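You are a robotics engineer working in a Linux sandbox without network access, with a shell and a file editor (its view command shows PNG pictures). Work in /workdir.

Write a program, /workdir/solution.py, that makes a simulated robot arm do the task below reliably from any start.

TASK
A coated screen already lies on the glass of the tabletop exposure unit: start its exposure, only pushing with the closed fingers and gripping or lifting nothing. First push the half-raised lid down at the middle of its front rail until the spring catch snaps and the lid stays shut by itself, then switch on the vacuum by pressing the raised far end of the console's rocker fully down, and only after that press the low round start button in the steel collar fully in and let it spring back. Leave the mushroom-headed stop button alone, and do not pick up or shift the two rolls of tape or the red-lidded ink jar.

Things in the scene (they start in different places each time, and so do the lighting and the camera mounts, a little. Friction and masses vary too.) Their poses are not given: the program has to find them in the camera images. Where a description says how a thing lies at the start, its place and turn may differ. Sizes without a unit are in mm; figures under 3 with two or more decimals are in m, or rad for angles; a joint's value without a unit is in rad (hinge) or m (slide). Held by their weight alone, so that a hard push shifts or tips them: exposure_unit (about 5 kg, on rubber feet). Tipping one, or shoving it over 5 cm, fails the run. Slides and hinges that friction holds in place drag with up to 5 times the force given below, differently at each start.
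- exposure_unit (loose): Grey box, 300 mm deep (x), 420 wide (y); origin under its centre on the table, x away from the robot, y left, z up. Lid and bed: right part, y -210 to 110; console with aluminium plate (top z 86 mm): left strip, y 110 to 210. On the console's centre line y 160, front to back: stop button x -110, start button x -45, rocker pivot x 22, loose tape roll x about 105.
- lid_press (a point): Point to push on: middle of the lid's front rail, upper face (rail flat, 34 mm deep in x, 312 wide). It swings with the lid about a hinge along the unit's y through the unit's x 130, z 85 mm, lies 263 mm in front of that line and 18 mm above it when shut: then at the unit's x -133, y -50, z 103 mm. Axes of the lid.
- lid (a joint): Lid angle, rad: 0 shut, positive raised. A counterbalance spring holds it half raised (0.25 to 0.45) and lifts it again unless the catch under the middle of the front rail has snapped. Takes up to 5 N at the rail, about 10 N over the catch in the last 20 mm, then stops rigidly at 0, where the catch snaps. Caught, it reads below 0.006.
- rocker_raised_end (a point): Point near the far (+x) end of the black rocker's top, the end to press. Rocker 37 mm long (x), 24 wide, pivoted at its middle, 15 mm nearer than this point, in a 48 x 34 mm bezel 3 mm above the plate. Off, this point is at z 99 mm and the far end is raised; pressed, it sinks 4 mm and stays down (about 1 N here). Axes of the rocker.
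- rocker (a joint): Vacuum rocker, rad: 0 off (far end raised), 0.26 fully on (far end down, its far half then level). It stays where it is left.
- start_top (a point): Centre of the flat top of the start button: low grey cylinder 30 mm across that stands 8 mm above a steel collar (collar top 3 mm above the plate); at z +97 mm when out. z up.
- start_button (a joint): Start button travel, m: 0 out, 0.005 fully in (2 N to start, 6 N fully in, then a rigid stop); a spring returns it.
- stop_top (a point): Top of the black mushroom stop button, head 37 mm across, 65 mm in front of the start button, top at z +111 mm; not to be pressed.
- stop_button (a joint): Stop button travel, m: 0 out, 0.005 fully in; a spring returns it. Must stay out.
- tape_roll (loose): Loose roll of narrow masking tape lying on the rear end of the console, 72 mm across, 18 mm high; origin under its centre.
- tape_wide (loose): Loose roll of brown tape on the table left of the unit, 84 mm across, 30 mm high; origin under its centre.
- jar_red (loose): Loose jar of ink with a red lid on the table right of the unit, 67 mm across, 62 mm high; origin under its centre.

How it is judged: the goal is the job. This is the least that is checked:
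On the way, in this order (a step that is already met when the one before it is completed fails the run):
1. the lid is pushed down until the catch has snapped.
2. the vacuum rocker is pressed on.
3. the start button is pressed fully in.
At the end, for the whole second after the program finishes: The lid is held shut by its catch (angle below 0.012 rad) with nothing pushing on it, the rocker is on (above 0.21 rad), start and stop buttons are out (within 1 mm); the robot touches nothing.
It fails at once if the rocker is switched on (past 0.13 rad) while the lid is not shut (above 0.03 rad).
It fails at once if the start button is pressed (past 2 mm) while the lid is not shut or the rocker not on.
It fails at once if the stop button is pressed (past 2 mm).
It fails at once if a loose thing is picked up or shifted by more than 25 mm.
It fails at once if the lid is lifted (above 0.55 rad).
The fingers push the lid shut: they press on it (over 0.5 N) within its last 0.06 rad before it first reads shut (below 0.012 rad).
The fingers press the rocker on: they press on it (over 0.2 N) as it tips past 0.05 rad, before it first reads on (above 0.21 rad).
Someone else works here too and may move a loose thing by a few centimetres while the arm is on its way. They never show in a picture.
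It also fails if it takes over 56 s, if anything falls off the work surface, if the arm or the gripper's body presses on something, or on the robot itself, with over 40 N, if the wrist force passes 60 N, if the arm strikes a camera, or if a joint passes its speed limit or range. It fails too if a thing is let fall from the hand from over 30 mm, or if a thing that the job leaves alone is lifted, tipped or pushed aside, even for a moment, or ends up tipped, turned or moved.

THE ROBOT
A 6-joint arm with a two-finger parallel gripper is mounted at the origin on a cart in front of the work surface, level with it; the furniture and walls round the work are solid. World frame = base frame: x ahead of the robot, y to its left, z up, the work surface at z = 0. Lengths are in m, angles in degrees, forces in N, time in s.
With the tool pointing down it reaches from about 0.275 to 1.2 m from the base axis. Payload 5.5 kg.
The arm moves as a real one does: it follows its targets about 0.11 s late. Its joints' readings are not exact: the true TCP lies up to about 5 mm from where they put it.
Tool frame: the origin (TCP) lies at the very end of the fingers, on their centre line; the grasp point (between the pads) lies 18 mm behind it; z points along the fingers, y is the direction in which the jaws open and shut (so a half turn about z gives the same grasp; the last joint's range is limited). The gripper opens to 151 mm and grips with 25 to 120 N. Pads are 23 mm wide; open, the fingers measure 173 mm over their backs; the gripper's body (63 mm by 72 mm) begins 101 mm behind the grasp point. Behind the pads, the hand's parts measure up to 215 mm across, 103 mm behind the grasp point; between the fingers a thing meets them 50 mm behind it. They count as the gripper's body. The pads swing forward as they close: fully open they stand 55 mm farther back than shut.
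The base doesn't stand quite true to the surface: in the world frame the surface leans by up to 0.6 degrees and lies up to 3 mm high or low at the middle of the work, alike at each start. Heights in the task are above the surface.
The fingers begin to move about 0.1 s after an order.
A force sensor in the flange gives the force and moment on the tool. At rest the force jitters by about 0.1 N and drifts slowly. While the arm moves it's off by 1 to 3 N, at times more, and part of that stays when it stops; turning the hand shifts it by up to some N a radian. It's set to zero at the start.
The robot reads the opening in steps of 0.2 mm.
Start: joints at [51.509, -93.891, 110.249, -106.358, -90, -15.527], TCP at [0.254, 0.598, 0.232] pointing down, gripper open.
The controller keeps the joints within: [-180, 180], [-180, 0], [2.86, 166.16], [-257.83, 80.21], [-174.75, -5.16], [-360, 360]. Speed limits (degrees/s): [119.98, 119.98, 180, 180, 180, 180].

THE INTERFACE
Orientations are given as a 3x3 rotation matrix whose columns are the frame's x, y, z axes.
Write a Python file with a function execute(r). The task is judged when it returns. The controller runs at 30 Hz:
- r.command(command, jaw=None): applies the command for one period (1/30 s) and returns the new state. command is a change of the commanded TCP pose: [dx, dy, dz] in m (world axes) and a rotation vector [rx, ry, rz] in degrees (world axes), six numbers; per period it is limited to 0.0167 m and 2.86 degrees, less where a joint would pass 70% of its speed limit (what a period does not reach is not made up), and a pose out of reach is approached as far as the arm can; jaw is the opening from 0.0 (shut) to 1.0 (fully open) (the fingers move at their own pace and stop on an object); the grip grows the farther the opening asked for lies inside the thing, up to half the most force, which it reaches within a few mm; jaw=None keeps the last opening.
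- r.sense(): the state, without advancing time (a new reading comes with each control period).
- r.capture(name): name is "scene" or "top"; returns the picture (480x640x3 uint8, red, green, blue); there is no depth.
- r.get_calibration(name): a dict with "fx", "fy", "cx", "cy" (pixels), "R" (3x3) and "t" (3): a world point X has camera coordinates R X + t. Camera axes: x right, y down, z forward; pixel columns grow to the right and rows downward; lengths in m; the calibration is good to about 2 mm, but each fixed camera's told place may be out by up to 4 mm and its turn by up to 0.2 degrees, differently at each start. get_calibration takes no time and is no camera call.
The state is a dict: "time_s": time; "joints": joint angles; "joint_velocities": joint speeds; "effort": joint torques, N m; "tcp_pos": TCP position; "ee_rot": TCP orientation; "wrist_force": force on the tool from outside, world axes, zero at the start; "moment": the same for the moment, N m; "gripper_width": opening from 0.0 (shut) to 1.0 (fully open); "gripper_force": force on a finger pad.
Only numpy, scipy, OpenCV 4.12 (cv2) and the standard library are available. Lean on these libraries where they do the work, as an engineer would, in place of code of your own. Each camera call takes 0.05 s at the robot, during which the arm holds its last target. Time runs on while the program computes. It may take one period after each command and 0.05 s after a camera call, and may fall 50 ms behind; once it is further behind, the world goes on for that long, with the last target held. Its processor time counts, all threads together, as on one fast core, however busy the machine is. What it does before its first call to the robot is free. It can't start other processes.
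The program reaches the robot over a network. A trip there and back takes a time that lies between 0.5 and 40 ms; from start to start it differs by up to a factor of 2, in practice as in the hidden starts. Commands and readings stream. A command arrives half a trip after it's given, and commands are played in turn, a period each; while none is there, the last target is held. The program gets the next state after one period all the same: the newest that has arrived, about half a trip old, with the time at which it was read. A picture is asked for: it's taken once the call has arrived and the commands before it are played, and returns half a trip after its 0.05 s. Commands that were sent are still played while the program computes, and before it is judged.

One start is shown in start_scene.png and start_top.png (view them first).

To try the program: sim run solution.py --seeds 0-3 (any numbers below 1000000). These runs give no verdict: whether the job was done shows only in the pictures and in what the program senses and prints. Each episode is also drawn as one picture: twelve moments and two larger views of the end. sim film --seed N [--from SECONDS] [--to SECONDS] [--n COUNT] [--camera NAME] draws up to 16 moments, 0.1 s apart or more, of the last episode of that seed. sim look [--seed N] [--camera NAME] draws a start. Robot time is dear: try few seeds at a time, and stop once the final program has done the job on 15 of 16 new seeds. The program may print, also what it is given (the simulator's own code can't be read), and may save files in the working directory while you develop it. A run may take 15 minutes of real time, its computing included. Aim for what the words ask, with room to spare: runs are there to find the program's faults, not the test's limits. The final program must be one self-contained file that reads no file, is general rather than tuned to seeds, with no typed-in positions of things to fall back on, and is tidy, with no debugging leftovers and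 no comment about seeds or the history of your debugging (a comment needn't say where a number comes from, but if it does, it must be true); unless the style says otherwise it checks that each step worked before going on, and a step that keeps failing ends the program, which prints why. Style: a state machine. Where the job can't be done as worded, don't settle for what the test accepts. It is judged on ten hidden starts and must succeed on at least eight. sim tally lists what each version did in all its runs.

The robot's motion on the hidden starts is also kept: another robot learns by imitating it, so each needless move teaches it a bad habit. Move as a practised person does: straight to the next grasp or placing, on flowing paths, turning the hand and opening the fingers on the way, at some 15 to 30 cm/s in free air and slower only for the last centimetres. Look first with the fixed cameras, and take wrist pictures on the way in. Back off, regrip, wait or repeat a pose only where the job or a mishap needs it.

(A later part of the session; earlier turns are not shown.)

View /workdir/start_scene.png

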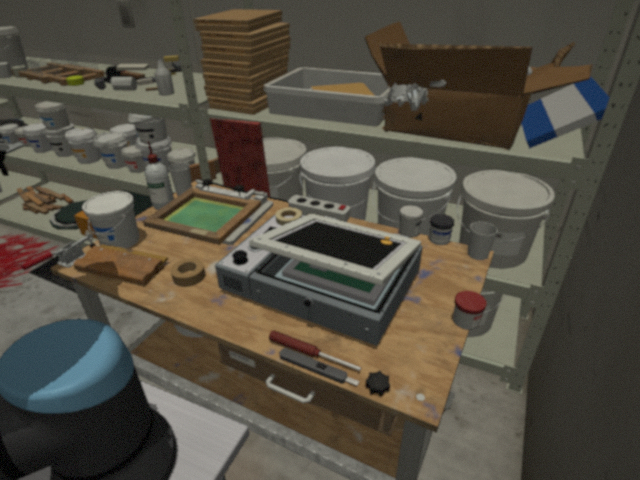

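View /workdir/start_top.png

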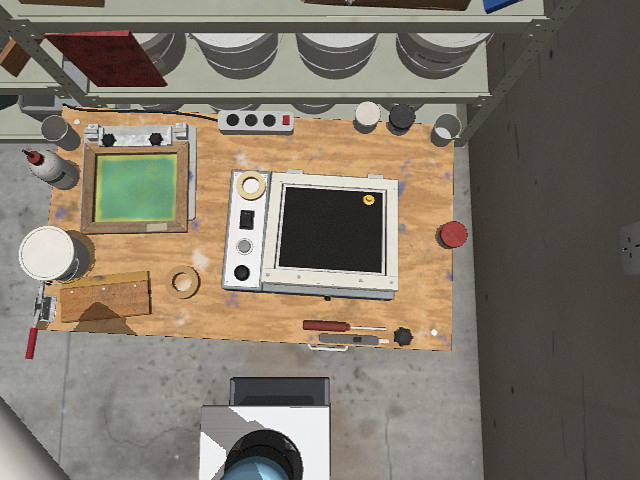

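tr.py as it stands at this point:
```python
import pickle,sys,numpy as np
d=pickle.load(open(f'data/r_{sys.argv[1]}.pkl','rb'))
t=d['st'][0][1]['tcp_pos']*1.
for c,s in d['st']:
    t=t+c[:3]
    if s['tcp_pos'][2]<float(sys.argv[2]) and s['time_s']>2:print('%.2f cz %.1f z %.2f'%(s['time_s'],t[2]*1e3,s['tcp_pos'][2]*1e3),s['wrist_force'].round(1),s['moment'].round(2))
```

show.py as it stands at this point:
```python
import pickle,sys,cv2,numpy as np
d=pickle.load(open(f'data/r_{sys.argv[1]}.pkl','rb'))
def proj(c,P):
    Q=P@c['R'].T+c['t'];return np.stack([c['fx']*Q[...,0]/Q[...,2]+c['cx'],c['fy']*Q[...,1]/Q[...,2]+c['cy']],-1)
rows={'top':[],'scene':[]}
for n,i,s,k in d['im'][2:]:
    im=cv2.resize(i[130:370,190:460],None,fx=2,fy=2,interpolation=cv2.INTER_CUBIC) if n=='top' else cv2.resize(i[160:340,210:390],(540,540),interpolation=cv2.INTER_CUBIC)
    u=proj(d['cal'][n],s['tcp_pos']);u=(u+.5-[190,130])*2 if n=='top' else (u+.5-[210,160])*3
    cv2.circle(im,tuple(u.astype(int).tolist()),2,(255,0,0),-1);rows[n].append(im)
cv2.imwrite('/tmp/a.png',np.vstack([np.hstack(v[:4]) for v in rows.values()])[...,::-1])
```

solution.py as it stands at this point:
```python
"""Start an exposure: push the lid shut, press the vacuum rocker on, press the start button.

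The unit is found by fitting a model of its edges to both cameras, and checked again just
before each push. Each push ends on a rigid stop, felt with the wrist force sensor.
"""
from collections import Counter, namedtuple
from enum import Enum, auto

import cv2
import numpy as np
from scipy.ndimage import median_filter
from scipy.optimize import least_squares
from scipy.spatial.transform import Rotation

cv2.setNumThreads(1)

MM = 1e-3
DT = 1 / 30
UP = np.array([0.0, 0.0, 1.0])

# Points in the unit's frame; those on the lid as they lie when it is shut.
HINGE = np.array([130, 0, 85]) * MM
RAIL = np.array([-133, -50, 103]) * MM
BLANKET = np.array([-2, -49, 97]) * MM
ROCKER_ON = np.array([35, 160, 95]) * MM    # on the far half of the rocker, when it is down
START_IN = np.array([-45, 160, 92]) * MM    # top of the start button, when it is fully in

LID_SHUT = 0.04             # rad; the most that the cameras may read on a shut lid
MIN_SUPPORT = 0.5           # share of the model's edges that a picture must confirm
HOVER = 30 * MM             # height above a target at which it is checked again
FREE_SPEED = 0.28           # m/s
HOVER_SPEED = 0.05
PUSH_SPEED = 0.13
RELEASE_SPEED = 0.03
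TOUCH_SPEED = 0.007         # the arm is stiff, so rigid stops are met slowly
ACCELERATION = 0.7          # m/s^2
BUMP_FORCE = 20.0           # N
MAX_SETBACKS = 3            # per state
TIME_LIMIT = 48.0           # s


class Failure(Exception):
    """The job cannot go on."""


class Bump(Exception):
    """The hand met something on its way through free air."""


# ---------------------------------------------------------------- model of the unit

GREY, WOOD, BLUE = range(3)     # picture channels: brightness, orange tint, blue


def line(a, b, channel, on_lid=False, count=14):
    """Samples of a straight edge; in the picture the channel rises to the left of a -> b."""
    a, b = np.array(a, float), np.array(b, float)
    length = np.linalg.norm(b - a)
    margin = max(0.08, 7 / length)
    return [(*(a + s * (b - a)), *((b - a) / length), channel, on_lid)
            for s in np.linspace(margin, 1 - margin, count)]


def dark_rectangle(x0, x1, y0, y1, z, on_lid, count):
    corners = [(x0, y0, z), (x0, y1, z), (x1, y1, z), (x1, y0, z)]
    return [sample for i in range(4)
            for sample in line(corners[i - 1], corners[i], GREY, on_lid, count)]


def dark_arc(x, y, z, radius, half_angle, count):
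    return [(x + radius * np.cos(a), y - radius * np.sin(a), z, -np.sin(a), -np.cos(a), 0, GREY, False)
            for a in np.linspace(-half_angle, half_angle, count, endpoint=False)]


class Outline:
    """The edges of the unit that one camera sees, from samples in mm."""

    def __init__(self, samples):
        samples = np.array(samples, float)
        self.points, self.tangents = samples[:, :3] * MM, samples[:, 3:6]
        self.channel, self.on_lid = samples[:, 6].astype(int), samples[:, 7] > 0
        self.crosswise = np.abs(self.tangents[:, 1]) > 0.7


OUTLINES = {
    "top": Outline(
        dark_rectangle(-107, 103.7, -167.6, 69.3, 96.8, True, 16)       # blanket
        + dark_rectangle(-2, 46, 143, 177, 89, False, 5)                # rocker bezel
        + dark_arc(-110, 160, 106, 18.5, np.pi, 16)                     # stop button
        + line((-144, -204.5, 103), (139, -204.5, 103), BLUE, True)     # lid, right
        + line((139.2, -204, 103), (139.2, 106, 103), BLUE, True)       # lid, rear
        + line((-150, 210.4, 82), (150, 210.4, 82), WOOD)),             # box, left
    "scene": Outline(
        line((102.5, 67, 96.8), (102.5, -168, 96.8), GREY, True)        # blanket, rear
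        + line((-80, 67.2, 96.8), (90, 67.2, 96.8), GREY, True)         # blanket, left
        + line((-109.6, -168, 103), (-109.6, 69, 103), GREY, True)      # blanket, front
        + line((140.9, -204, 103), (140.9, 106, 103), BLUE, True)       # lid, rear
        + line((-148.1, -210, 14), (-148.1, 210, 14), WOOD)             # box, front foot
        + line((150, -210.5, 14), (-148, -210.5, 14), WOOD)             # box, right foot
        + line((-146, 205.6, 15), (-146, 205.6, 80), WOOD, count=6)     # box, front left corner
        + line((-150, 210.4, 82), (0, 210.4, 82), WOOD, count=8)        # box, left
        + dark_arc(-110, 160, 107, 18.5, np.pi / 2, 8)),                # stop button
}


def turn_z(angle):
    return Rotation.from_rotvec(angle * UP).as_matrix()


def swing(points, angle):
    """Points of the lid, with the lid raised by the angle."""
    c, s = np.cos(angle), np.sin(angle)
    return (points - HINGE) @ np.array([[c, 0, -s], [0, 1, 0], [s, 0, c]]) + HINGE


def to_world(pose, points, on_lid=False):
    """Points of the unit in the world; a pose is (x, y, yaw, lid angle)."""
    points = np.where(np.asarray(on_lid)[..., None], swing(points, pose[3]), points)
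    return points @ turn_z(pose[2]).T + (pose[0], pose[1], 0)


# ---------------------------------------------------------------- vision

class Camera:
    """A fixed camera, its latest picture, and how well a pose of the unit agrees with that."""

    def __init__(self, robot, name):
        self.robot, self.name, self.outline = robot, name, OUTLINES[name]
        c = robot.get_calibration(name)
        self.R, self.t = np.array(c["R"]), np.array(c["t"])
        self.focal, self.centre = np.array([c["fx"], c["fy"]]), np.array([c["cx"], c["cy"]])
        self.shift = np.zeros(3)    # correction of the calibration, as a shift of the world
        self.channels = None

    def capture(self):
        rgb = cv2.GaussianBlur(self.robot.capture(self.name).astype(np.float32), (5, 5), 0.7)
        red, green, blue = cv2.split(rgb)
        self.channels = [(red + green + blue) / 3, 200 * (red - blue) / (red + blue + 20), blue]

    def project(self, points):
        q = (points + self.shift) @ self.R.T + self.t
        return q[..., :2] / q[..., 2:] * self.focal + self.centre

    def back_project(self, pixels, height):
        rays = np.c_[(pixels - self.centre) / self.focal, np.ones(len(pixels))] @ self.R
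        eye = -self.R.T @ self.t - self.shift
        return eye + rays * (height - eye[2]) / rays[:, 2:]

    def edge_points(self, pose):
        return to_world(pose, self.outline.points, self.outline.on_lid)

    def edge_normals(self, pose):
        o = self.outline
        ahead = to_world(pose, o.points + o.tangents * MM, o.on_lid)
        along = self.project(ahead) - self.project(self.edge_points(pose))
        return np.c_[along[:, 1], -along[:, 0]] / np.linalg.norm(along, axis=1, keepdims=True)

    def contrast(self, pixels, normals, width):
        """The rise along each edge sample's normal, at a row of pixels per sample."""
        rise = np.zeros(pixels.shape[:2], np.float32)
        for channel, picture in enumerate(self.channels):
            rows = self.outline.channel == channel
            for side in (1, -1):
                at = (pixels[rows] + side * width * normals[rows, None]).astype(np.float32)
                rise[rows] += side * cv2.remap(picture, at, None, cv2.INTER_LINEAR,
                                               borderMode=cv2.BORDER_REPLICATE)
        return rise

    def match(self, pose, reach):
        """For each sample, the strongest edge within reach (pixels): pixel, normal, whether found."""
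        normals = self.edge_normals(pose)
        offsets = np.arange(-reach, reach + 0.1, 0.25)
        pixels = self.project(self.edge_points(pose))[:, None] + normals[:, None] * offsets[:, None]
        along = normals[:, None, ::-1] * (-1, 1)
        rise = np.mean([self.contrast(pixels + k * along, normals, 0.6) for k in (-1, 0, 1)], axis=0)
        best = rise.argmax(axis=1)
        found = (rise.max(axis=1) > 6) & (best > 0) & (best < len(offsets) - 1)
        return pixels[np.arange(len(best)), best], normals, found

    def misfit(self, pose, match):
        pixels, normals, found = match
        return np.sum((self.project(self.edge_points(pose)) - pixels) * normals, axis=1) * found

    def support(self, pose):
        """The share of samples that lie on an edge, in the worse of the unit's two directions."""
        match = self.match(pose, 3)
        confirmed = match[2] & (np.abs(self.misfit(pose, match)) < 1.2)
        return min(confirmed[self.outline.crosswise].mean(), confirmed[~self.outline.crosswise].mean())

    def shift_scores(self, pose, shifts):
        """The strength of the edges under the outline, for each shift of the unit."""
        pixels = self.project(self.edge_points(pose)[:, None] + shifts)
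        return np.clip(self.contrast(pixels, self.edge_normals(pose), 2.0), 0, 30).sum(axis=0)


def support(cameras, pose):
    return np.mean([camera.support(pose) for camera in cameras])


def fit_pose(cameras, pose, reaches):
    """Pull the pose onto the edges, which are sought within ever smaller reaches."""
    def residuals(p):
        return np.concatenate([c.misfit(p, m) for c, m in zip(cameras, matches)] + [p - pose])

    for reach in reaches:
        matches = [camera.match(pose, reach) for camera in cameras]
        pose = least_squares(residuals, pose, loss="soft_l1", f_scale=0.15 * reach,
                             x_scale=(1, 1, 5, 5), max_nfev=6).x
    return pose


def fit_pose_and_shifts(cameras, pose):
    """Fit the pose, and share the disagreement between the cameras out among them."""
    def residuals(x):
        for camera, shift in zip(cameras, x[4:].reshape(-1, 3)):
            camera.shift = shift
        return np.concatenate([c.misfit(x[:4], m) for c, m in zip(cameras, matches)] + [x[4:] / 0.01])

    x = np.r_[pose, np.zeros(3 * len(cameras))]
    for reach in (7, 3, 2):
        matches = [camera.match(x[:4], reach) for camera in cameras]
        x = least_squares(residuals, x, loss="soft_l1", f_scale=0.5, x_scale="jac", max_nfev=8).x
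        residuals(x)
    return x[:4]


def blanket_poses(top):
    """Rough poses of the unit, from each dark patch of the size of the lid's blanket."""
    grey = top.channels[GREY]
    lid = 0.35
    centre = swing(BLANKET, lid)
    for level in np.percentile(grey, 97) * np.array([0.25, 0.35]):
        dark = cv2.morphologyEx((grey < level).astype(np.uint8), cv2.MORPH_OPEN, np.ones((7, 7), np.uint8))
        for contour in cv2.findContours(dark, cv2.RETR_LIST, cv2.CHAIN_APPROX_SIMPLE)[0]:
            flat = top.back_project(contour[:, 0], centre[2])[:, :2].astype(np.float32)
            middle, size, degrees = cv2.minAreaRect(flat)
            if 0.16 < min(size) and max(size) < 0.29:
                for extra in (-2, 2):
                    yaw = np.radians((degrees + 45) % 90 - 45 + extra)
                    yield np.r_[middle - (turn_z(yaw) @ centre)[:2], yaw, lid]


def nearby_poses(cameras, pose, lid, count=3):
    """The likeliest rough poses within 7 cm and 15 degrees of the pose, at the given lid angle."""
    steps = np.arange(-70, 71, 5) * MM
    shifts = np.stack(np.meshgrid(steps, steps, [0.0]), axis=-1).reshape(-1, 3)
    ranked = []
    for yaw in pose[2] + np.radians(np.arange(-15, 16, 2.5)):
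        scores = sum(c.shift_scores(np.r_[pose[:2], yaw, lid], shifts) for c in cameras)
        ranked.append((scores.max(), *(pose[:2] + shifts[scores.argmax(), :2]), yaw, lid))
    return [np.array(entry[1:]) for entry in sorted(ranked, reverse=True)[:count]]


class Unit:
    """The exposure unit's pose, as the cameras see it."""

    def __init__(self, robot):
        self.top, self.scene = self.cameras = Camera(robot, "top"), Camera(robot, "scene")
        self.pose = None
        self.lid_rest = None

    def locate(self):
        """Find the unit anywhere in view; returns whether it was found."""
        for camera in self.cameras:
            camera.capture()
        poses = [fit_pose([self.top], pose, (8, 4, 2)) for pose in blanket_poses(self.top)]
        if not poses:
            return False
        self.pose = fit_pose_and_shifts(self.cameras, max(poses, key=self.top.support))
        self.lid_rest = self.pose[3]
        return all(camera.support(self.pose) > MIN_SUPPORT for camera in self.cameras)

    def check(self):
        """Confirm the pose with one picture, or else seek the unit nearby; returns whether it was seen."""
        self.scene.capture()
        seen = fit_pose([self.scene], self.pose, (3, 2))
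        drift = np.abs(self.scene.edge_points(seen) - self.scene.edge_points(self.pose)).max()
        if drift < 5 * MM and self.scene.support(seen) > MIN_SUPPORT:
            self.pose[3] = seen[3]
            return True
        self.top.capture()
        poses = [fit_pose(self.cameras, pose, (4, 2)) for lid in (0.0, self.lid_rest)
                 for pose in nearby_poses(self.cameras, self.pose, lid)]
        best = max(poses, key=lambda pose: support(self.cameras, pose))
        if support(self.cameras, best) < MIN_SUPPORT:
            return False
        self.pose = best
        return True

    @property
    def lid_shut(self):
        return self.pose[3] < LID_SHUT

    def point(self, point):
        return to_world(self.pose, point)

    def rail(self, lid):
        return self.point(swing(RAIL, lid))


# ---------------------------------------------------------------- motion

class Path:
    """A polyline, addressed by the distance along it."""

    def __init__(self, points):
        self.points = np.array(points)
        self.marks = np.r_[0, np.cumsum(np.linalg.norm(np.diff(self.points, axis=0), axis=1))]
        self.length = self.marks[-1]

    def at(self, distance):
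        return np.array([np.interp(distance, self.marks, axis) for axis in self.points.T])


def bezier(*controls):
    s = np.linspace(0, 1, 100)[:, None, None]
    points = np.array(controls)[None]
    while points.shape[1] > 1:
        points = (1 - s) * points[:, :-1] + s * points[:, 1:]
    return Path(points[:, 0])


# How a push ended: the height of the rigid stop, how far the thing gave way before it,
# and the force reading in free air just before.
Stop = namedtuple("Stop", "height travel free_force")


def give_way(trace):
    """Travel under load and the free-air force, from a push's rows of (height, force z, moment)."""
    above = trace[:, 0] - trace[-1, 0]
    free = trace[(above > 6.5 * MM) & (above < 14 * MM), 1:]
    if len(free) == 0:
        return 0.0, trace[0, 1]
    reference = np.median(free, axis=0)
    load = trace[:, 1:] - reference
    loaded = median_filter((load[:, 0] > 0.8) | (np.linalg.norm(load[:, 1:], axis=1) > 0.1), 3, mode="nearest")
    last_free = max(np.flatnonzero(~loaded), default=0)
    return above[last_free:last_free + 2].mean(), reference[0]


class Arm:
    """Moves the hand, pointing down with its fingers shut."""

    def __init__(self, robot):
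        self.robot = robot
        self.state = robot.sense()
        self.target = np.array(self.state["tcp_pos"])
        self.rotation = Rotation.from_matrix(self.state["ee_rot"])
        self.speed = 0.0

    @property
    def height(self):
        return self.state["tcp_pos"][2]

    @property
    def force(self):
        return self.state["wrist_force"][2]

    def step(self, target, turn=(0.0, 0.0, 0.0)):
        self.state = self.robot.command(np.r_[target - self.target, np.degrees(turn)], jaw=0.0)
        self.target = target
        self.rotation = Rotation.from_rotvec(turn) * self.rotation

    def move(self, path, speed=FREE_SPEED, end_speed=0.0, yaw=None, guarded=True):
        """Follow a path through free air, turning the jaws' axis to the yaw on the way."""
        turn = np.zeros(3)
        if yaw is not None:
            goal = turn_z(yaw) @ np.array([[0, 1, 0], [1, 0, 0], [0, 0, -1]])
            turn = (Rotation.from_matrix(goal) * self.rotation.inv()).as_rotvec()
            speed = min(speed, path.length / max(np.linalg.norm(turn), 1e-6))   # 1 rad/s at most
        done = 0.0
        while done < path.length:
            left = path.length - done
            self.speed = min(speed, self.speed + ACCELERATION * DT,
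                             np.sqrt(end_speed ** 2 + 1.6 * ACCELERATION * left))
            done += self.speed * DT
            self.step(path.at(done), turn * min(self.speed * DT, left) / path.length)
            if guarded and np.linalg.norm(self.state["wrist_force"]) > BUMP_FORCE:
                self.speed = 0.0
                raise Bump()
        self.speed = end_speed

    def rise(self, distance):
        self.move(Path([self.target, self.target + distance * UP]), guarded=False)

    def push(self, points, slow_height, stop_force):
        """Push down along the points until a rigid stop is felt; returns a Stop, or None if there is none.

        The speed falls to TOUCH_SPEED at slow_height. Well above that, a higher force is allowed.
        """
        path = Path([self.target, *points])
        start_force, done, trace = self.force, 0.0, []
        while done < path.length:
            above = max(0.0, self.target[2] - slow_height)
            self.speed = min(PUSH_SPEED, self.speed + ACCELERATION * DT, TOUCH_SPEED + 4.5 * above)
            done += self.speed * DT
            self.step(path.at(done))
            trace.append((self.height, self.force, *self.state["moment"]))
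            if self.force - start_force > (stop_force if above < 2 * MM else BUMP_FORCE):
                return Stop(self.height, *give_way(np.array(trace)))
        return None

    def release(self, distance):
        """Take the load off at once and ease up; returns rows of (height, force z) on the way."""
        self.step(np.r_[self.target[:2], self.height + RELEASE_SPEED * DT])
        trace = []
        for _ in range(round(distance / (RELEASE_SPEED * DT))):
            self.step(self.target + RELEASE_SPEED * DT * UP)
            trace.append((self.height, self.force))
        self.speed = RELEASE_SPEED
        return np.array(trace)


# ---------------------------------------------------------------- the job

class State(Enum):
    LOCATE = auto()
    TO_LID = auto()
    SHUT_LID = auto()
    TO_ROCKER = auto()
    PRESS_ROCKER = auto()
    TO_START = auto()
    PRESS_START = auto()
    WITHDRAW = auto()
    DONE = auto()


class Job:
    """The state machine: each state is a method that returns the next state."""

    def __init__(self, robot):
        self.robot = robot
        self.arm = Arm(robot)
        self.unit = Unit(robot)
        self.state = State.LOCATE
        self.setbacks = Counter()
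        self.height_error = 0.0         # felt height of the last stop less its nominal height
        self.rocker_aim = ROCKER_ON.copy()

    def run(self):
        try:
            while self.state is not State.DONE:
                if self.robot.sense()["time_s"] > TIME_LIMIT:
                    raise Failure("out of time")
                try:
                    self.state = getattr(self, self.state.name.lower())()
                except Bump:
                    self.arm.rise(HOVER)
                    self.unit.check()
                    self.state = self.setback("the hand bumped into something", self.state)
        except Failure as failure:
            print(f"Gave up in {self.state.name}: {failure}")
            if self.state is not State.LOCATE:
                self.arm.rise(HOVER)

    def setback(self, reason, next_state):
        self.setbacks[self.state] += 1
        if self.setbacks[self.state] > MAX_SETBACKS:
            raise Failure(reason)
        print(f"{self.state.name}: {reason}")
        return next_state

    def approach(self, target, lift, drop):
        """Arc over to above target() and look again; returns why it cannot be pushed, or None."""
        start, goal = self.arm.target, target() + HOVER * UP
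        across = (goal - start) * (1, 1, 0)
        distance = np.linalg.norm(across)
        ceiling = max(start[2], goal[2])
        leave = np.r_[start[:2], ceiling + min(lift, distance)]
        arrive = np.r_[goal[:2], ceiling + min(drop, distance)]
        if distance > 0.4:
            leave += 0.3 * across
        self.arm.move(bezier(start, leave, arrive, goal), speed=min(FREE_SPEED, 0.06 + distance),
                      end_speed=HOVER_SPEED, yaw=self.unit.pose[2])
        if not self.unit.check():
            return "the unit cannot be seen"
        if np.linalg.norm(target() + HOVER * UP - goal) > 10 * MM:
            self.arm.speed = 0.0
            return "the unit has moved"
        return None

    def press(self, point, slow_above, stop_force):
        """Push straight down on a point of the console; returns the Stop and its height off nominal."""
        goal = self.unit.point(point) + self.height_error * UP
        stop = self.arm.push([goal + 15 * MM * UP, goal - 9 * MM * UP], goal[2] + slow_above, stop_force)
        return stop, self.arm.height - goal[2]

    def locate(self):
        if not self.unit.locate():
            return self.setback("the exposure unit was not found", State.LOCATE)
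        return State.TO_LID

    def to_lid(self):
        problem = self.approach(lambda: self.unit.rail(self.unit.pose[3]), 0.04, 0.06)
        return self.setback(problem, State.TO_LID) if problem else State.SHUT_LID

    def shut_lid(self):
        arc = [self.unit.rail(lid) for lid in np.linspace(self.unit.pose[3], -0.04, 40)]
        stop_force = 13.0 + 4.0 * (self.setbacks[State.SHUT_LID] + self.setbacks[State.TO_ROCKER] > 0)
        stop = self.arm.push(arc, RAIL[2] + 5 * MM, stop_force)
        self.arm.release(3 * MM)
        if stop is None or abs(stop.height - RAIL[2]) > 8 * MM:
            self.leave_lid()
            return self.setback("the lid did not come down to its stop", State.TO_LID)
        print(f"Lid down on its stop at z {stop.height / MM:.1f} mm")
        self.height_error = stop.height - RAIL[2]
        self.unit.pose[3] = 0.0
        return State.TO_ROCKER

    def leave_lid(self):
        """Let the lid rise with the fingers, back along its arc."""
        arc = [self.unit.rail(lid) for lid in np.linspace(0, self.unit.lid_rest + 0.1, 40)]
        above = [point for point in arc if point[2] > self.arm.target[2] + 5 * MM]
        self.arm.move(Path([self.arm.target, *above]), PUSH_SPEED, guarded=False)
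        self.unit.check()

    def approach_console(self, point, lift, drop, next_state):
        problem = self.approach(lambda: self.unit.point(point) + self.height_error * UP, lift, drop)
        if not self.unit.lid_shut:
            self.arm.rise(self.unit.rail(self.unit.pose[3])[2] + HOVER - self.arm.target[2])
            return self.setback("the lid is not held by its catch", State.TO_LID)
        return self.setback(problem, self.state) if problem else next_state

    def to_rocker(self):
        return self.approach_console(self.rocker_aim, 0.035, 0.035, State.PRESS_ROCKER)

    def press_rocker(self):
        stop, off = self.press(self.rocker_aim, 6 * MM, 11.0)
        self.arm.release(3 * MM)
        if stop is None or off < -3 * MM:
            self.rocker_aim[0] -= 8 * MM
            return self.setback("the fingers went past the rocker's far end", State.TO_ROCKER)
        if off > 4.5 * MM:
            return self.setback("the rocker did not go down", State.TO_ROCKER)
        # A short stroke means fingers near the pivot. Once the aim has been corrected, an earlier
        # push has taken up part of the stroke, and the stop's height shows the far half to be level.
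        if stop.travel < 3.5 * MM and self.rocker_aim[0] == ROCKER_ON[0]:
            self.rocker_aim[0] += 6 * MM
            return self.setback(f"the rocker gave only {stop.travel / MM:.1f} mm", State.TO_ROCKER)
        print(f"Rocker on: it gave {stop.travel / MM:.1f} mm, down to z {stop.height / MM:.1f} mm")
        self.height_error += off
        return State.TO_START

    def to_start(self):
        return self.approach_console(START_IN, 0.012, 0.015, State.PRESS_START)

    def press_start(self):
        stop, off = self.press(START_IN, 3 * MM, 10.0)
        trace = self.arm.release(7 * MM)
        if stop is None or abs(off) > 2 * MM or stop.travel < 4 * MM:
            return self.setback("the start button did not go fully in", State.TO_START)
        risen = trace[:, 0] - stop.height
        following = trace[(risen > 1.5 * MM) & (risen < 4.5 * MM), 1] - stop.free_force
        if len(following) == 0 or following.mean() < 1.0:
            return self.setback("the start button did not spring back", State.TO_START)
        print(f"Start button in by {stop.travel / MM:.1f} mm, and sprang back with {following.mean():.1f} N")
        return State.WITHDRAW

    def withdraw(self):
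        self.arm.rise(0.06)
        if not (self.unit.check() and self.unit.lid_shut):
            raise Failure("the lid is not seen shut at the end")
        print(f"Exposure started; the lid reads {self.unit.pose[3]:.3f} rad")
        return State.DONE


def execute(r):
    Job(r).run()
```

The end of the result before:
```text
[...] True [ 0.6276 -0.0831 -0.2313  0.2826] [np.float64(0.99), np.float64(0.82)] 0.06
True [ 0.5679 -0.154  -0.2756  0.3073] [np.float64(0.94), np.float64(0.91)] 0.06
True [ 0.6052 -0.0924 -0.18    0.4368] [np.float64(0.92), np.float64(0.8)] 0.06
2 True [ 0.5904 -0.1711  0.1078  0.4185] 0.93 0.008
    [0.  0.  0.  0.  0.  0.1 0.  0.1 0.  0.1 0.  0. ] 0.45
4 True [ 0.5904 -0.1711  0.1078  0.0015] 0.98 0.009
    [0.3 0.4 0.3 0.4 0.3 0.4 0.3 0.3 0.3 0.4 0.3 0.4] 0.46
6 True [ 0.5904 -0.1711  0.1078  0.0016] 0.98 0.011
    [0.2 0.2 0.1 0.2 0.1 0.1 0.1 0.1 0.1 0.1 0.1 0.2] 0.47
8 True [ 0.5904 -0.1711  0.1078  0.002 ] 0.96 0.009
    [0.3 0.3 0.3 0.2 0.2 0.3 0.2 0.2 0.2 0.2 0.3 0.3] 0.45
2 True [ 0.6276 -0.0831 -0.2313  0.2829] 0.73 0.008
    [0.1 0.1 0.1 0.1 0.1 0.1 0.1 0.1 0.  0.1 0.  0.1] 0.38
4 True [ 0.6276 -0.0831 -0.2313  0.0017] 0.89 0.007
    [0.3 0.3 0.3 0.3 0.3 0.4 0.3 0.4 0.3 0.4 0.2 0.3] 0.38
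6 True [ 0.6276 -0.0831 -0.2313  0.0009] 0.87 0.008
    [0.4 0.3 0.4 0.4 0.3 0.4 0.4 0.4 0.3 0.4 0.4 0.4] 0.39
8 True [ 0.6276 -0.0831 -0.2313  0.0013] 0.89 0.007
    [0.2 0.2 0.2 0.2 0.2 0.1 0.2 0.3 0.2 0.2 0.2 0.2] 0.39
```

```bash
cd /workdir; cat solution.py wrap.txt > dev_run.py; sim run dev_run.py --seeds 2-5
```

```text
seed 2: ran (12.87 s, 0.07 s of it while the program computed)
  peaks (forces smoothed over 0.04 s; joint_speed as a share of its limit): {'wrist_N': 19.91, 'joint_speed': 0.32}
  printed:
    Lid down on its stop at z 105.0 mm
    Rocker on: it gave 4.7 mm, down to z 98.0 mm
    Start button in by 6.0 mm, and sprang back with 4.0 N
    Exposure started; the lid reads 0.004 rad
    log 12092
seed 3: ran (12.68 s, 0.07 s of it while the program computed)
  peaks (forces smoothed over 0.04 s; joint_speed as a share of its limit): {'wrist_N': 19.02, 'joint_speed': 0.36}
  printed:
    Lid down on its stop at z 104.7 mm
    Rocker on: it gave 4.7 mm, down to z 97.7 mm
    Start button in by 5.1 mm, and sprang back with 3.0 N
    Exposure started; the lid reads 0.000 rad
    log 73920
seed 4: ran (13.29 s, 0.07 s of it while the program computed)
  peaks (forces smoothed over 0.04 s; joint_speed as a share of its limit): {'wrist_N': 20.79, 'joint_speed': 0.33}
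  printed:
    Lid down on its stop at z 104.4 mm
    Rocker on: it gave 3.7 mm, down to z 97.8 mm
    Start button in by 5.5 mm, and sprang back with 3.5 N
    Exposure started; the lid reads 0.004 rad
    log 34814
seed 5: ran (12.87 s, 0.09 s of it while the program computed)
  peaks (forces smoothed over 0.04 s; joint_speed as a share of its limit): {'wrist_N': 19.42, 'joint_speed': 0.35}
  printed:
    Lid down on its stop at z 104.6 mm
    Rocker on: it gave 4.6 mm, down to z 97.9 mm
    Start button in by 5.4 mm, and sprang back with 3.6 N
    Exposure started; the lid reads -0.002 rad
    log 83645
seed 2 drawn, picture: /workdir/pics/film_10_2.png
seed 3 drawn, picture: /workdir/pics/film_10_3.png
seed 4 drawn, picture: /workdir/pics/film_10_4.png
seed 5 drawn, picture: /workdir/pics/film_10_5.png
4 run
```

```bash
cd /workdir; python3 tr.py 34814 .113 | awk '$1>7.2' | cut -c1-70; python3 tr.py 12092 .110 | awk '$1>9.3' | head -30
cat > show.py <<'E'
import pickle,sys,cv2,numpy as np,solution as S
def proj(c,P):
    Q=P@c['R'].T+c['t'];return np.stack([c['fx']*Q[...,0]/Q[...,2]+c['cx'],c['fy']*Q[...,1]/Q[...,2]+c['cy']],-1)
rows=[]
for key in sys.argv[1:]:
    d=pickle.load(open(f'data/r_{key}.pkl','rb'));I=[x for x in d['im'] if x[0]=='scene']
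    df=cv2.absdiff(I[0][1],I[-1][1])*3
    rows.append(np.hstack([cv2.resize(i[150:370,140:500],None,fx=1.4,fy=1.4,interpolation=cv2.INTER_CUBIC) for i in (I[0][1],I[-3][1],I[-1][1],df)]))
cv2.imwrite('/tmp/a.png',np.vstack(rows)[...,::-1])
E
python3 show.py 12092 73920 34814 83645
```

View /tmp/a.png

```text
7.69 cz 107.2 z 112.00 [ 1.  -0.3  0.2] [-0.04 -0.    0.01]
7.72 cz 106.2 z 110.32 [ 1.  -0.4 -0.1] [-0.03 -0.01  0.01]
7.76 cz 105.4 z 108.88 [ 1.3 -0.7 -0.3] [-0.03 -0.02 -0.  ]
7.79 cz 104.7 z 107.66 [ 1.4 -0.5 -0.2] [-0.03 -0.02  0.01]
7.83 cz 104.1 z 106.62 [ 1.2 -0.7 -0.2] [-0.04 -0.03  0.  ]
7.86 cz 103.6 z 105.75 [ 1.1 -0.2  0.1] [-0.03 -0.02  0.  ]
7.89 cz 103.2 z 105.00 [ 1.3 -0.2 -0.2] [-0.03 -0.03  0.02]
7.92 cz 102.9 z 104.37 [ 0.8  0.  -0. ] [-0.04 -0.02  0.01]
7.96 cz 102.5 z 103.84 [0.5 0.2 0.1] [-0.02 -0.02  0.01]
7.99 cz 102.3 z 103.38 [ 0.7  0.1 -0. ] [-0.04 -0.01  0.01]
8.03 cz 102.1 z 103.00 [ 0.7 -0.2  0.2] [-0.03 -0.01 -0.  ]
8.06 cz 101.8 z 102.66 [ 1.  -0.3 -0. ] [-0.03 -0.02  0.01]
8.09 cz 101.6 z 102.38 [ 0.7 -0.4 -0.2] [-0.03 -0.01  0.  ]
8.12 cz 101.4 z 102.13 [ 0.8 -0.6  0.1] [-0.03 -0.02  0.  ]
8.16 cz 101.1 z 101.88 [ 1.  -0.5  0. ] [-0.04 -0.02  0.01]
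8.19 cz 100.9 z 101.65 [ 0.8 -0.4  0.2] [-0.02 -0.02  0.01]
8.22 cz 100.7 z 101.46 [0.7 0.1 3.1] [0.05 0.07 0.02]
8.26 cz 100.4 z 101.35 [0.1 0.4 4.7] [0.13 0.35 0.01]
8.29 cz 100.2 z 101.20 [-0.2  0.2  4.7] [0.13 0.33 0.01]
8.32 cz 100.0 z 101.04 [0.1 0.4 4.9] [0.13 0.2  0.01]
8.36 cz 99.7 z 100.85 [0.3 0.4 5. ] [0.1  0.08 0.01]
8.39 cz 99.5 z 100.66 [0.6 0.3 5. ] [ 0.1  -0.03  0.01]
8.43 cz 99.3 z 100.47 [0.6 0.1 5.2] [ 0.09 -0.14  0.01]
8.46 cz 99.0 z 100.29 [0.9 0.  5.3] [ 0.08 -0.25  0.02]
8.49 cz 98.8 z 100.09 [1.4 0.2 5.5] [ 0.07 -0.38  0.02]
8.53 cz 98.6 z 99.89 [ 1.6 -0.2  5.2] [ 0.05 -0.48  0.01]
8.56 cz 98.3 z 99.70 [ 2.  -0.2  5.4] [ 0.05 -0.62  0.01]
8.59 cz 98.1 z 99.50 [ 2.3 -0.5  5.3] [ 0.03 -0.73  0.01]
8.62 cz 97.9 z 99.31 [ 2.7 -0.4  5.6] [ 0.02 -0.83  0.01]
8.66 cz 97.6 z 99.10 [ 3.1 -0.6  5.9] [ 0.02 -0.95  0.01]
8.69 cz 97.4 z 98.90 [ 3.5 -0.4  5.8] [ 0.   -1.04  0.02]
8.72 cz 97.2 z 98.70 [ 3.5 -0.4  6. ] [ 0.   -1.15  0.01]
8.76 cz 96.9 z 98.50 [ 3.7 -0.5  5.9] [-0.   -1.28  0.01]
8.79 cz 96.7 z 98.30 [ 4.  -0.6  6.1] [-0.02 -1.4   0.  ]
8.82 cz 96.5 z 98.10 [ 4.3 -0.7  6.3] [-0.02 -1.48  0.01]
8.86 cz 96.2 z 97.93 [ 3.  -0.5  9.6] [ 0.14 -0.98  0.01]
8.89 cz 96.0 z 97.80 [ 1.5  0.2 12.9] [ 0.32 -0.4   0.02]
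8.93 cz 98.8 z 97.71 [ 0.3  0.5 15.9] [ 0.46  0.16 -0.01]
8.96 cz 99.8 z 97.79 [ 1.5  0.3 12.6] [ 0.4  -0.13  0.01]
8.99 cz 100.8 z 98.22 [ 2.8 -0.6  0.5] [-0.12 -0.82 -0.01]
9.03 cz 101.8 z 98.80 [ 0.4 -0.2 -0.6] [-0.01  0.04  0.01]
9.06 cz 103.6 z 99.57 [ 0.4 -0.4  0.1] [-0.03  0.01  0.02]
9.09 cz 106.1 z 100.55 [ 0.8 -0.8 -0. ] [-0.05 -0.03  0.  ]
9.12 cz 109.3 z 101.82 [ 0.9 -0.9 -0.4] [-0.04 -0.04  0.  ]
9.16 cz 113.0 z 103.55 [ 1.1 -0.5 -0.8] [-0.05 -0.08  0.01]
9.19 cz 116.7 z 105.86 [ 0.9 -0.6 -1.2] [-0.07 -0.13 -0.  ]
9.22 cz 119.9 z 108.74 [ 2.7 -1.3 -0.7] [-0.08 -0.22  0.01]
9.26 cz 122.7 z 112.02 [ 2.3 -1.3 -0.4] [-0.09 -0.21  0.  ]
10.16 cz 104.9 z 111.45 [ 0.3 -0.5 -0.3] [-0.04  0.01  0.02]
10.19 cz 103.6 z 109.18 [ 0.5  0.1 -0.2] [-0.03 -0.01  0.  ]
10.22 cz 102.5 z 107.22 [ 0.9  0.2 -0. ] [-0.04 -0.   -0.  ]
10.26 cz 101.6 z 105.56 [ 0.7 -0.4 -0.2] [-0.05 -0.01  0.  ]
10.29 cz 100.8 z 104.16 [ 0.3 -0.7  0. ] [-0.05 -0.01 -0.01]
10.32 cz 100.1 z 102.96 [ 0.6 -0.6 -0.6] [-0.04 -0.    0.  ]
10.36 cz 99.5 z 101.95 [ 0.8 -0.5 -0.7] [-0.05 -0.01  0.  ]
10.39 cz 99.0 z 101.10 [ 0.6 -0.5 -0.4] [-0.06 -0.01  0.02]
10.43 cz 98.6 z 100.36 [ 0.5 -0.5 -0.2] [-0.03 -0.    0.  ]
10.46 cz 98.2 z 99.75 [ 0.4 -0.4  1.7] [ 0.   -0.02  0.01]
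10.49 cz 97.9 z 99.27 [-0.6 -0.4  2.6] [0.13 0.44 0.  ]
10.53 cz 97.7 z 98.84 [-0.8 -0.   2.5] [ 0.16  0.5  -0.  ]
10.56 cz 97.5 z 98.48 [-0.5 -0.   2.7] [0.17 0.56 0.01]
10.59 cz 97.2 z 98.17 [-1.1  0.1  3.1] [0.2  0.62 0.  ]
10.62 cz 97.0 z 97.90 [-1.1  0.1  3.4] [0.22 0.67 0.  ]
10.66 cz 96.8 z 97.66 [-1.2  0.2  3.6] [0.24 0.73 0.01]
10.69 cz 96.5 z 97.42 [-1.4  0.1  3.7] [0.24 0.78 0.01]
10.72 cz 96.3 z 97.18 [-1.7  0.1  3.7] [0.26 0.83 0.  ]
10.76 cz 96.1 z 96.95 [-1.6  0.2  3.9] [ 0.28  0.87 -0.01]
10.79 cz 95.8 z 96.73 [-1.7  0.2  3.9] [0.29 0.88 0.01]
10.82 cz 95.6 z 96.50 [-1.7  0.2  4.2] [ 0.3   0.91 -0.  ]
10.86 cz 95.4 z 96.27 [-1.7  0.4  4.5] [0.31 0.95 0.01]
10.89 cz 95.1 z 96.05 [-2.   0.6  4.9] [ 0.34  0.97 -0.01]
10.93 cz 94.9 z 95.83 [-1.9  0.7  4.7] [0.35 1.01 0.01]
10.96 cz 94.7 z 95.60 [-1.8  0.7  5.1] [ 0.36  1.02 -0.  ]
10.99 cz 94.4 z 95.37 [-2.   1.   5.2] [ 0.36  1.07 -0.  ]
11.03 cz 94.2 z 95.14 [-2.1  0.7  5.5] [ 0.37  1.09 -0.  ]
11.06 cz 94.0 z 94.91 [-2.2  0.9  5.6] [0.4  1.12 0.01]
11.09 cz 93.7 z 94.70 [-2.3  0.7  7.4] [0.43 1.2  0.  ]
11.12 cz 93.5 z 94.56 [-4.9  1.5 12.4] [0.76 2.2  0.  ]
11.16 cz 95.6 z 94.46 [-6.8  2.1 16.3] [ 0.98  2.96 -0.01]
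11.19 cz 96.6 z 94.52 [-6.3  2.  14.6] [0.95 2.83 0.  ]
11.22 cz 97.6 z 94.88 [-2.7  0.6  4.8] [ 0.34  1.16 -0.  ]
11.26 cz 98.6 z 95.56 [-1.9  0.7  4.8] [ 0.31  0.92 -0.  ]
11.29 cz 99.6 z 96.45 [-1.9  0.5  4. ] [0.29 0.97 0.  ]
11.32 cz 100.6 z 97.40 [-1.8  0.2  3. ] [0.25 0.89 0.01]
11.36 cz 101.6 z 98.36 [-1.8  0.1  2.7] [ 0.2   0.79 -0.  ]
11.39 cz 102.6 z 99.34 [-1.4  0.3  1.7] [0.12 0.62 0.01]
11.43 cz 104.3 z 100.32 [ 0.6 -0.3 -0.2] [-0.02 -0.01  0.01]
11.46 cz 106.9 z 101.34 [ 1.  -0.4 -0.5] [-0.05 -0.03  0.02]
11.49 cz 110.2 z 102.61 [ 1.2 -0.3 -1.5] [-0.04 -0.01  0.01]
11.53 cz 114.3 z 104.34 [ 0.7 -0.5 -2.3] [-0.04  0.   -0.01]
11.56 cz 119.2 z 106.72 [ 0.2 -0.4 -1.7] [-0.03 -0.01  0.01]
11.59 cz 124.9 z 109.81 [ 0.5 -0.4 -1.7] [-0.03 -0.01  0.01]
9.81 cz 103.8 z 109.95 [ 0.2 -0.  -0.9] [-0.02  0.01  0.02]
9.84 cz 102.7 z 107.93 [ 0.2  0.1 -0.4] [-0.03  0.01 -0.01]
9.88 cz 101.8 z 106.19 [ 0.   0.4 -0.7] [-0.01  0.01  0.01]
9.91 cz 101.0 z 104.72 [ 0.2 -0.3 -0.4] [-0.02  0.01 -0.01]
9.94 cz 100.3 z 103.48 [ 0.  -0.2 -0.4] [-0.02  0.    0.02]
9.97 cz 99.7 z 102.43 [ 0.5 -0.3  0.3] [-0.01  0.01  0.  ]
10.01 cz 99.2 z 101.53 [-0.1  0.4  0.4] [-0.03  0.01 -0.  ]
10.04 cz 98.8 z 100.77 [0.1 0.7 0.4] [-0.02  0.    0.01]
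10.07 cz 98.5 z 100.14 [-0.4  0.3  2.2] [0.04 0.27 0.01]
10.11 cz 98.2 z 99.64 [-0.9  0.4  2.3] [0.08 0.51 0.01]
10.14 cz 97.9 z 99.20 [-1.1  0.6  2.6] [0.1  0.59 0.  ]
10.18 cz 97.7 z 98.82 [-1.4  0.7  3.1] [0.1  0.65 0.  ]
10.21 cz 97.5 z 98.49 [-1.7  0.5  3.3] [0.12 0.73 0.  ]
10.24 cz 97.2 z 98.21 [-1.8  0.3  3.7] [ 0.13  0.78 -0.  ]
10.28 cz 97.0 z 97.95 [-1.8  0.6  3.5] [0.14 0.85 0.01]
10.31 cz 96.8 z 97.72 [-1.8  0.6  3.8] [0.15 0.88 0.01]
10.34 cz 96.5 z 97.49 [-2.1  0.7  4.2] [0.15 0.91 0.01]
10.38 cz 96.3 z 97.26 [-2.4  0.7  4.3] [0.16 0.96 0.01]
10.41 cz 96.1 z 97.03 [-2.3  0.7  4.6] [ 0.17  1.   -0.01]
10.44 cz 95.8 z 96.80 [-2.1  0.7  4.6] [0.17 1.03 0.  ]
10.47 cz 95.6 z 96.58 [-2.5  0.6  4.4] [ 0.19  1.06 -0.  ]
10.51 cz 95.4 z 96.35 [-2.5  0.8  4.9] [ 0.2   1.09 -0.01]
10.54 cz 95.1 z 96.13 [-2.7  0.8  4.9] [ 0.2   1.12 -0.  ]
10.57 cz 94.9 z 95.90 [-2.6  0.8  5.1] [ 0.21  1.17 -0.01]
10.61 cz 94.7 z 95.67 [-2.7  0.6  5.2] [0.22 1.18 0.02]
10.64 cz 94.4 z 95.45 [-2.7  0.9  5.4] [0.23 1.22 0.01]
10.68 cz 94.2 z 95.25 [-4.   1.4 10.8] [0.35 1.89 0.  ]
10.71 cz 94.0 z 95.16 [-6.5  1.8 14.9] [ 0.48  2.9  -0.01]
10.74 cz 96.2 z 95.07 [-8.9  2.  18.7] [ 0.58  3.71 -0.01]
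10.78 cz 97.2 z 95.06 [-9.3  2.1 19.8] [ 0.64  3.94 -0.01]
```

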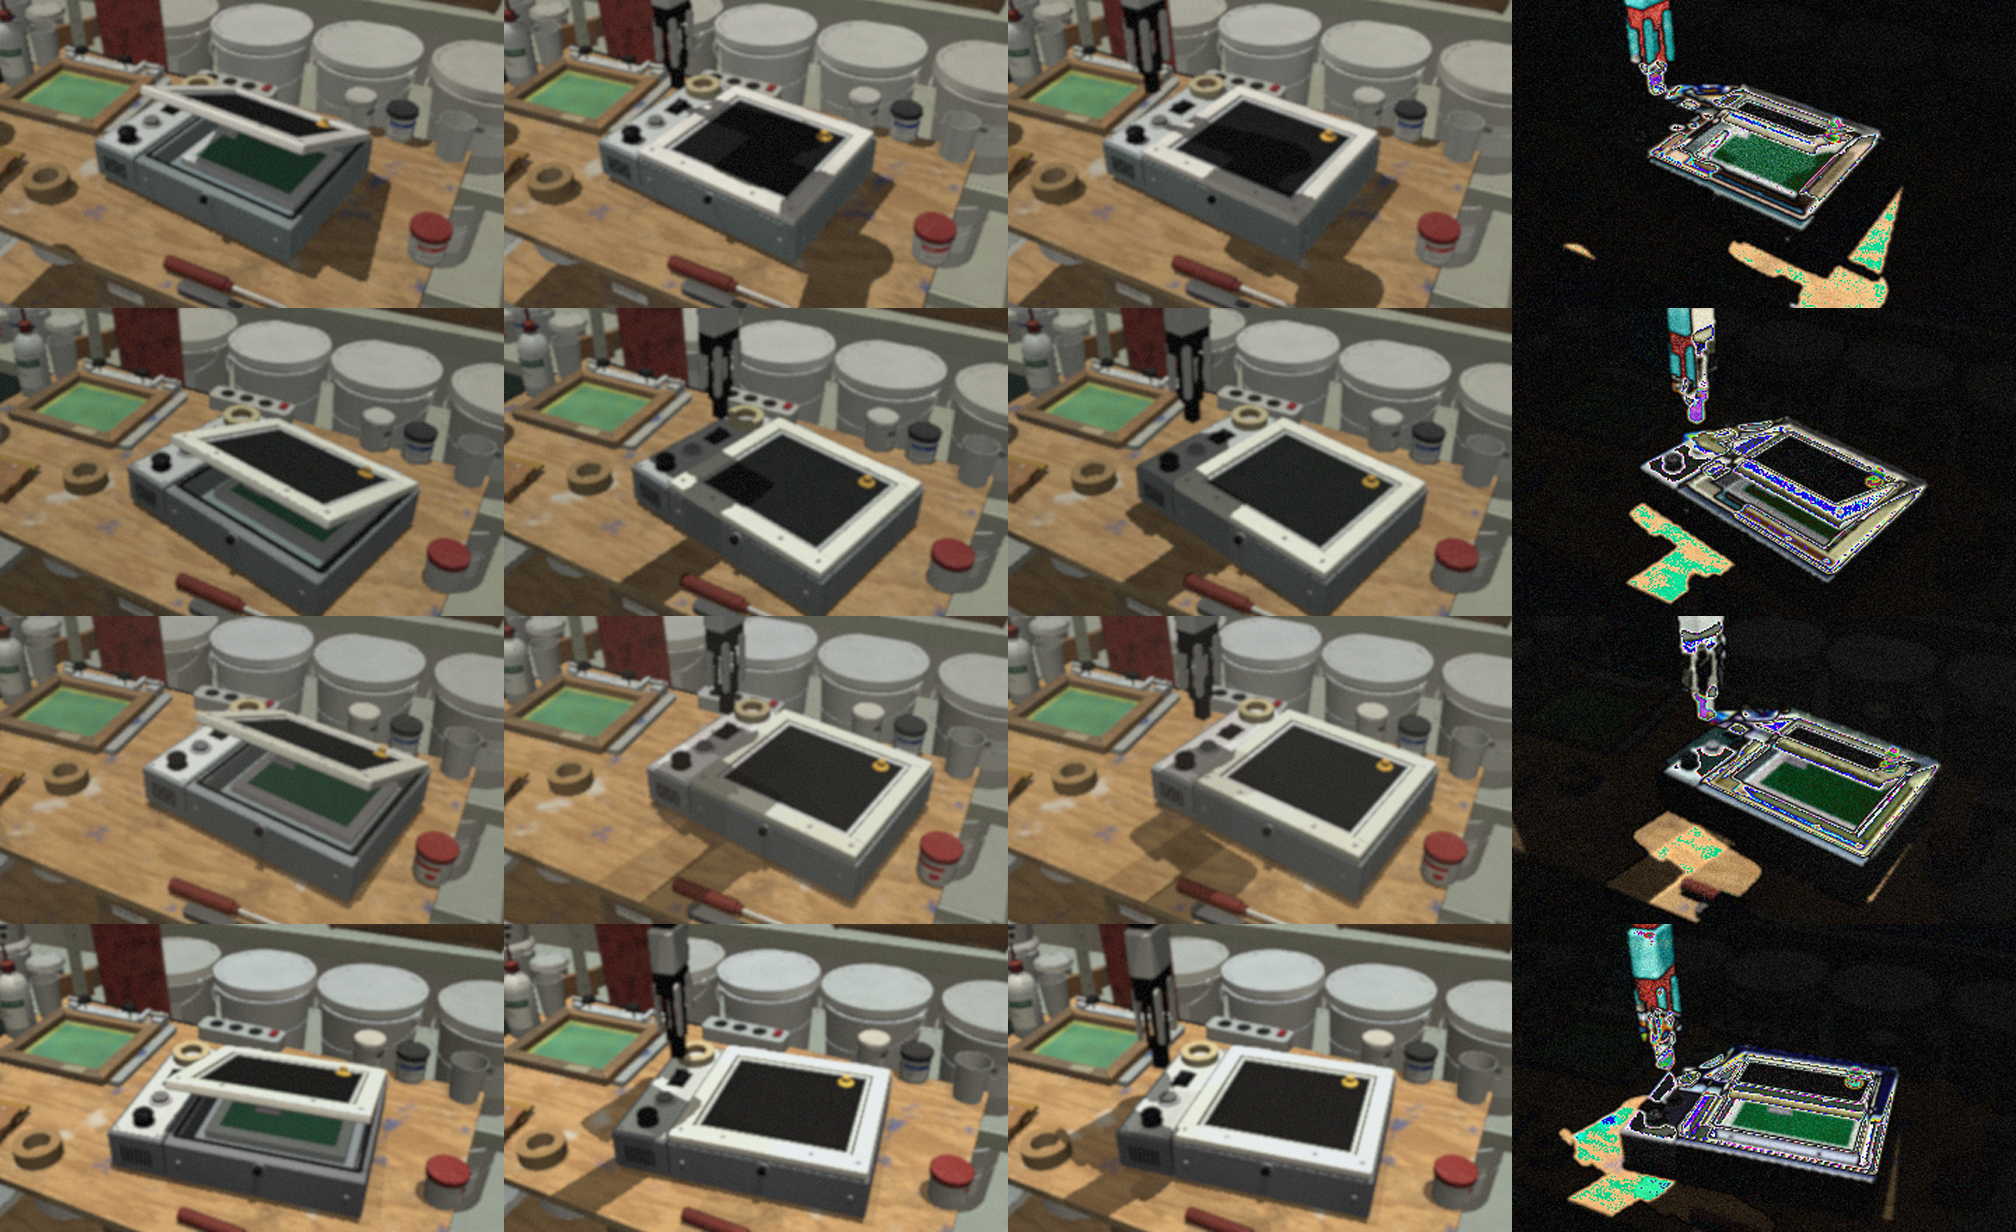

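```bash
cd /workdir; python3 - <<'E'
s=open('solution.py').read()
s=s.replace("min(lift, distance)]","min(lift, distance / 3)]").replace("min(drop, distance)]","min(drop, distance / 3)]")
s=s.replace("stop.travel < 3.5 * MM","stop.travel < 3 * MM").replace("load[:, 0] > 0.8","load[:, 0] > 1.0").replace("(above > 6.5 * MM) & (above < 14 * MM)","(above > 6 * MM) & (above < 14 * MM)")
open('solution.py','w').write(s)
E
cat > probe.txt <<'E'

ROCKER_ON[0]=0.028
_loc=Unit.locate
def _l(s):
    ok=_loc(s); a=s.pose[0]*1e5; s.pose+=[.035*np.cos(a),.035*np.sin(a),.06,0]; return ok
Unit.locate=_l
E
cat solution.py probe.txt wrap.txt > dev_run.py; sim run dev_run.py --seeds 6-9
```

```text
seed 6: ran (15.73 s, 0.47 s of it while the program computed)
  peaks (forces smoothed over 0.04 s; joint_speed as a share of its limit): {'wrist_N': 19.22, 'joint_speed': 0.35}
  printed:
    TO_LID: the unit has moved
    Lid down on its stop at z 105.0 mm
    PRESS_ROCKER: the rocker gave only 2.5 mm
    Rocker on: it gave 1.7 mm, down to z 98.0 mm
    Start button in by 5.2 mm, and sprang back with 3.8 N
    Exposure started; the lid reads 0.004 rad
    log 99044
seed 7: ran (15.95 s, 0.48 s of it while the program computed)
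  peaks (forces smoothed over 0.04 s; joint_speed as a share of its limit): {'wrist_N': 22.21, 'joint_speed': 0.32}
  printed:
    TO_LID: the unit has moved
    Lid down on its stop at z 104.7 mm
    PRESS_ROCKER: the rocker gave only 1.7 mm
    Rocker on: it gave 1.6 mm, down to z 98.1 mm
    Start button in by 5.5 mm, and sprang back with 3.0 N
    Exposure started; the lid reads 0.005 rad
    log 36936
seed 8: ran (15.8 s, 0.53 s of it while the program computed)
  peaks (forces smoothed over 0.04 s; joint_speed as a share of its limit): {'wrist_N': 20.0, 'joint_speed': 0.37}
  printed:
    TO_LID: the unit has moved
    Lid down on its stop at z 104.9 mm
    PRESS_ROCKER: the rocker gave only 2.7 mm
    Rocker on: it gave 1.5 mm, down to z 98.3 mm
    Start button in by 5.2 mm, and sprang back with 3.7 N
    Exposure started; the lid reads 0.001 rad
    log 14570
seed 9: ran (13.53 s, 0.5 s of it while the program computed)
  peaks (forces smoothed over 0.04 s; joint_speed as a share of its limit): {'wrist_N': 20.13, 'joint_speed': 0.32}
  printed:
    TO_LID: the unit has moved
    Lid down on its stop at z 105.1 mm
    Rocker on: it gave 3.0 mm, down to z 98.8 mm
    Start button in by 5.2 mm, and sprang back with 3.9 N
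    Exposure started; the lid reads 0.000 rad
    log 51970
seed 6 drawn, picture: /workdir/pics/film_14_6.png
seed 7 drawn, picture: /workdir/pics/film_14_7.png
seed 8 drawn, picture: /workdir/pics/film_14_8.png
seed 9 drawn, picture: /workdir/pics/film_14_9.png
4 run
```

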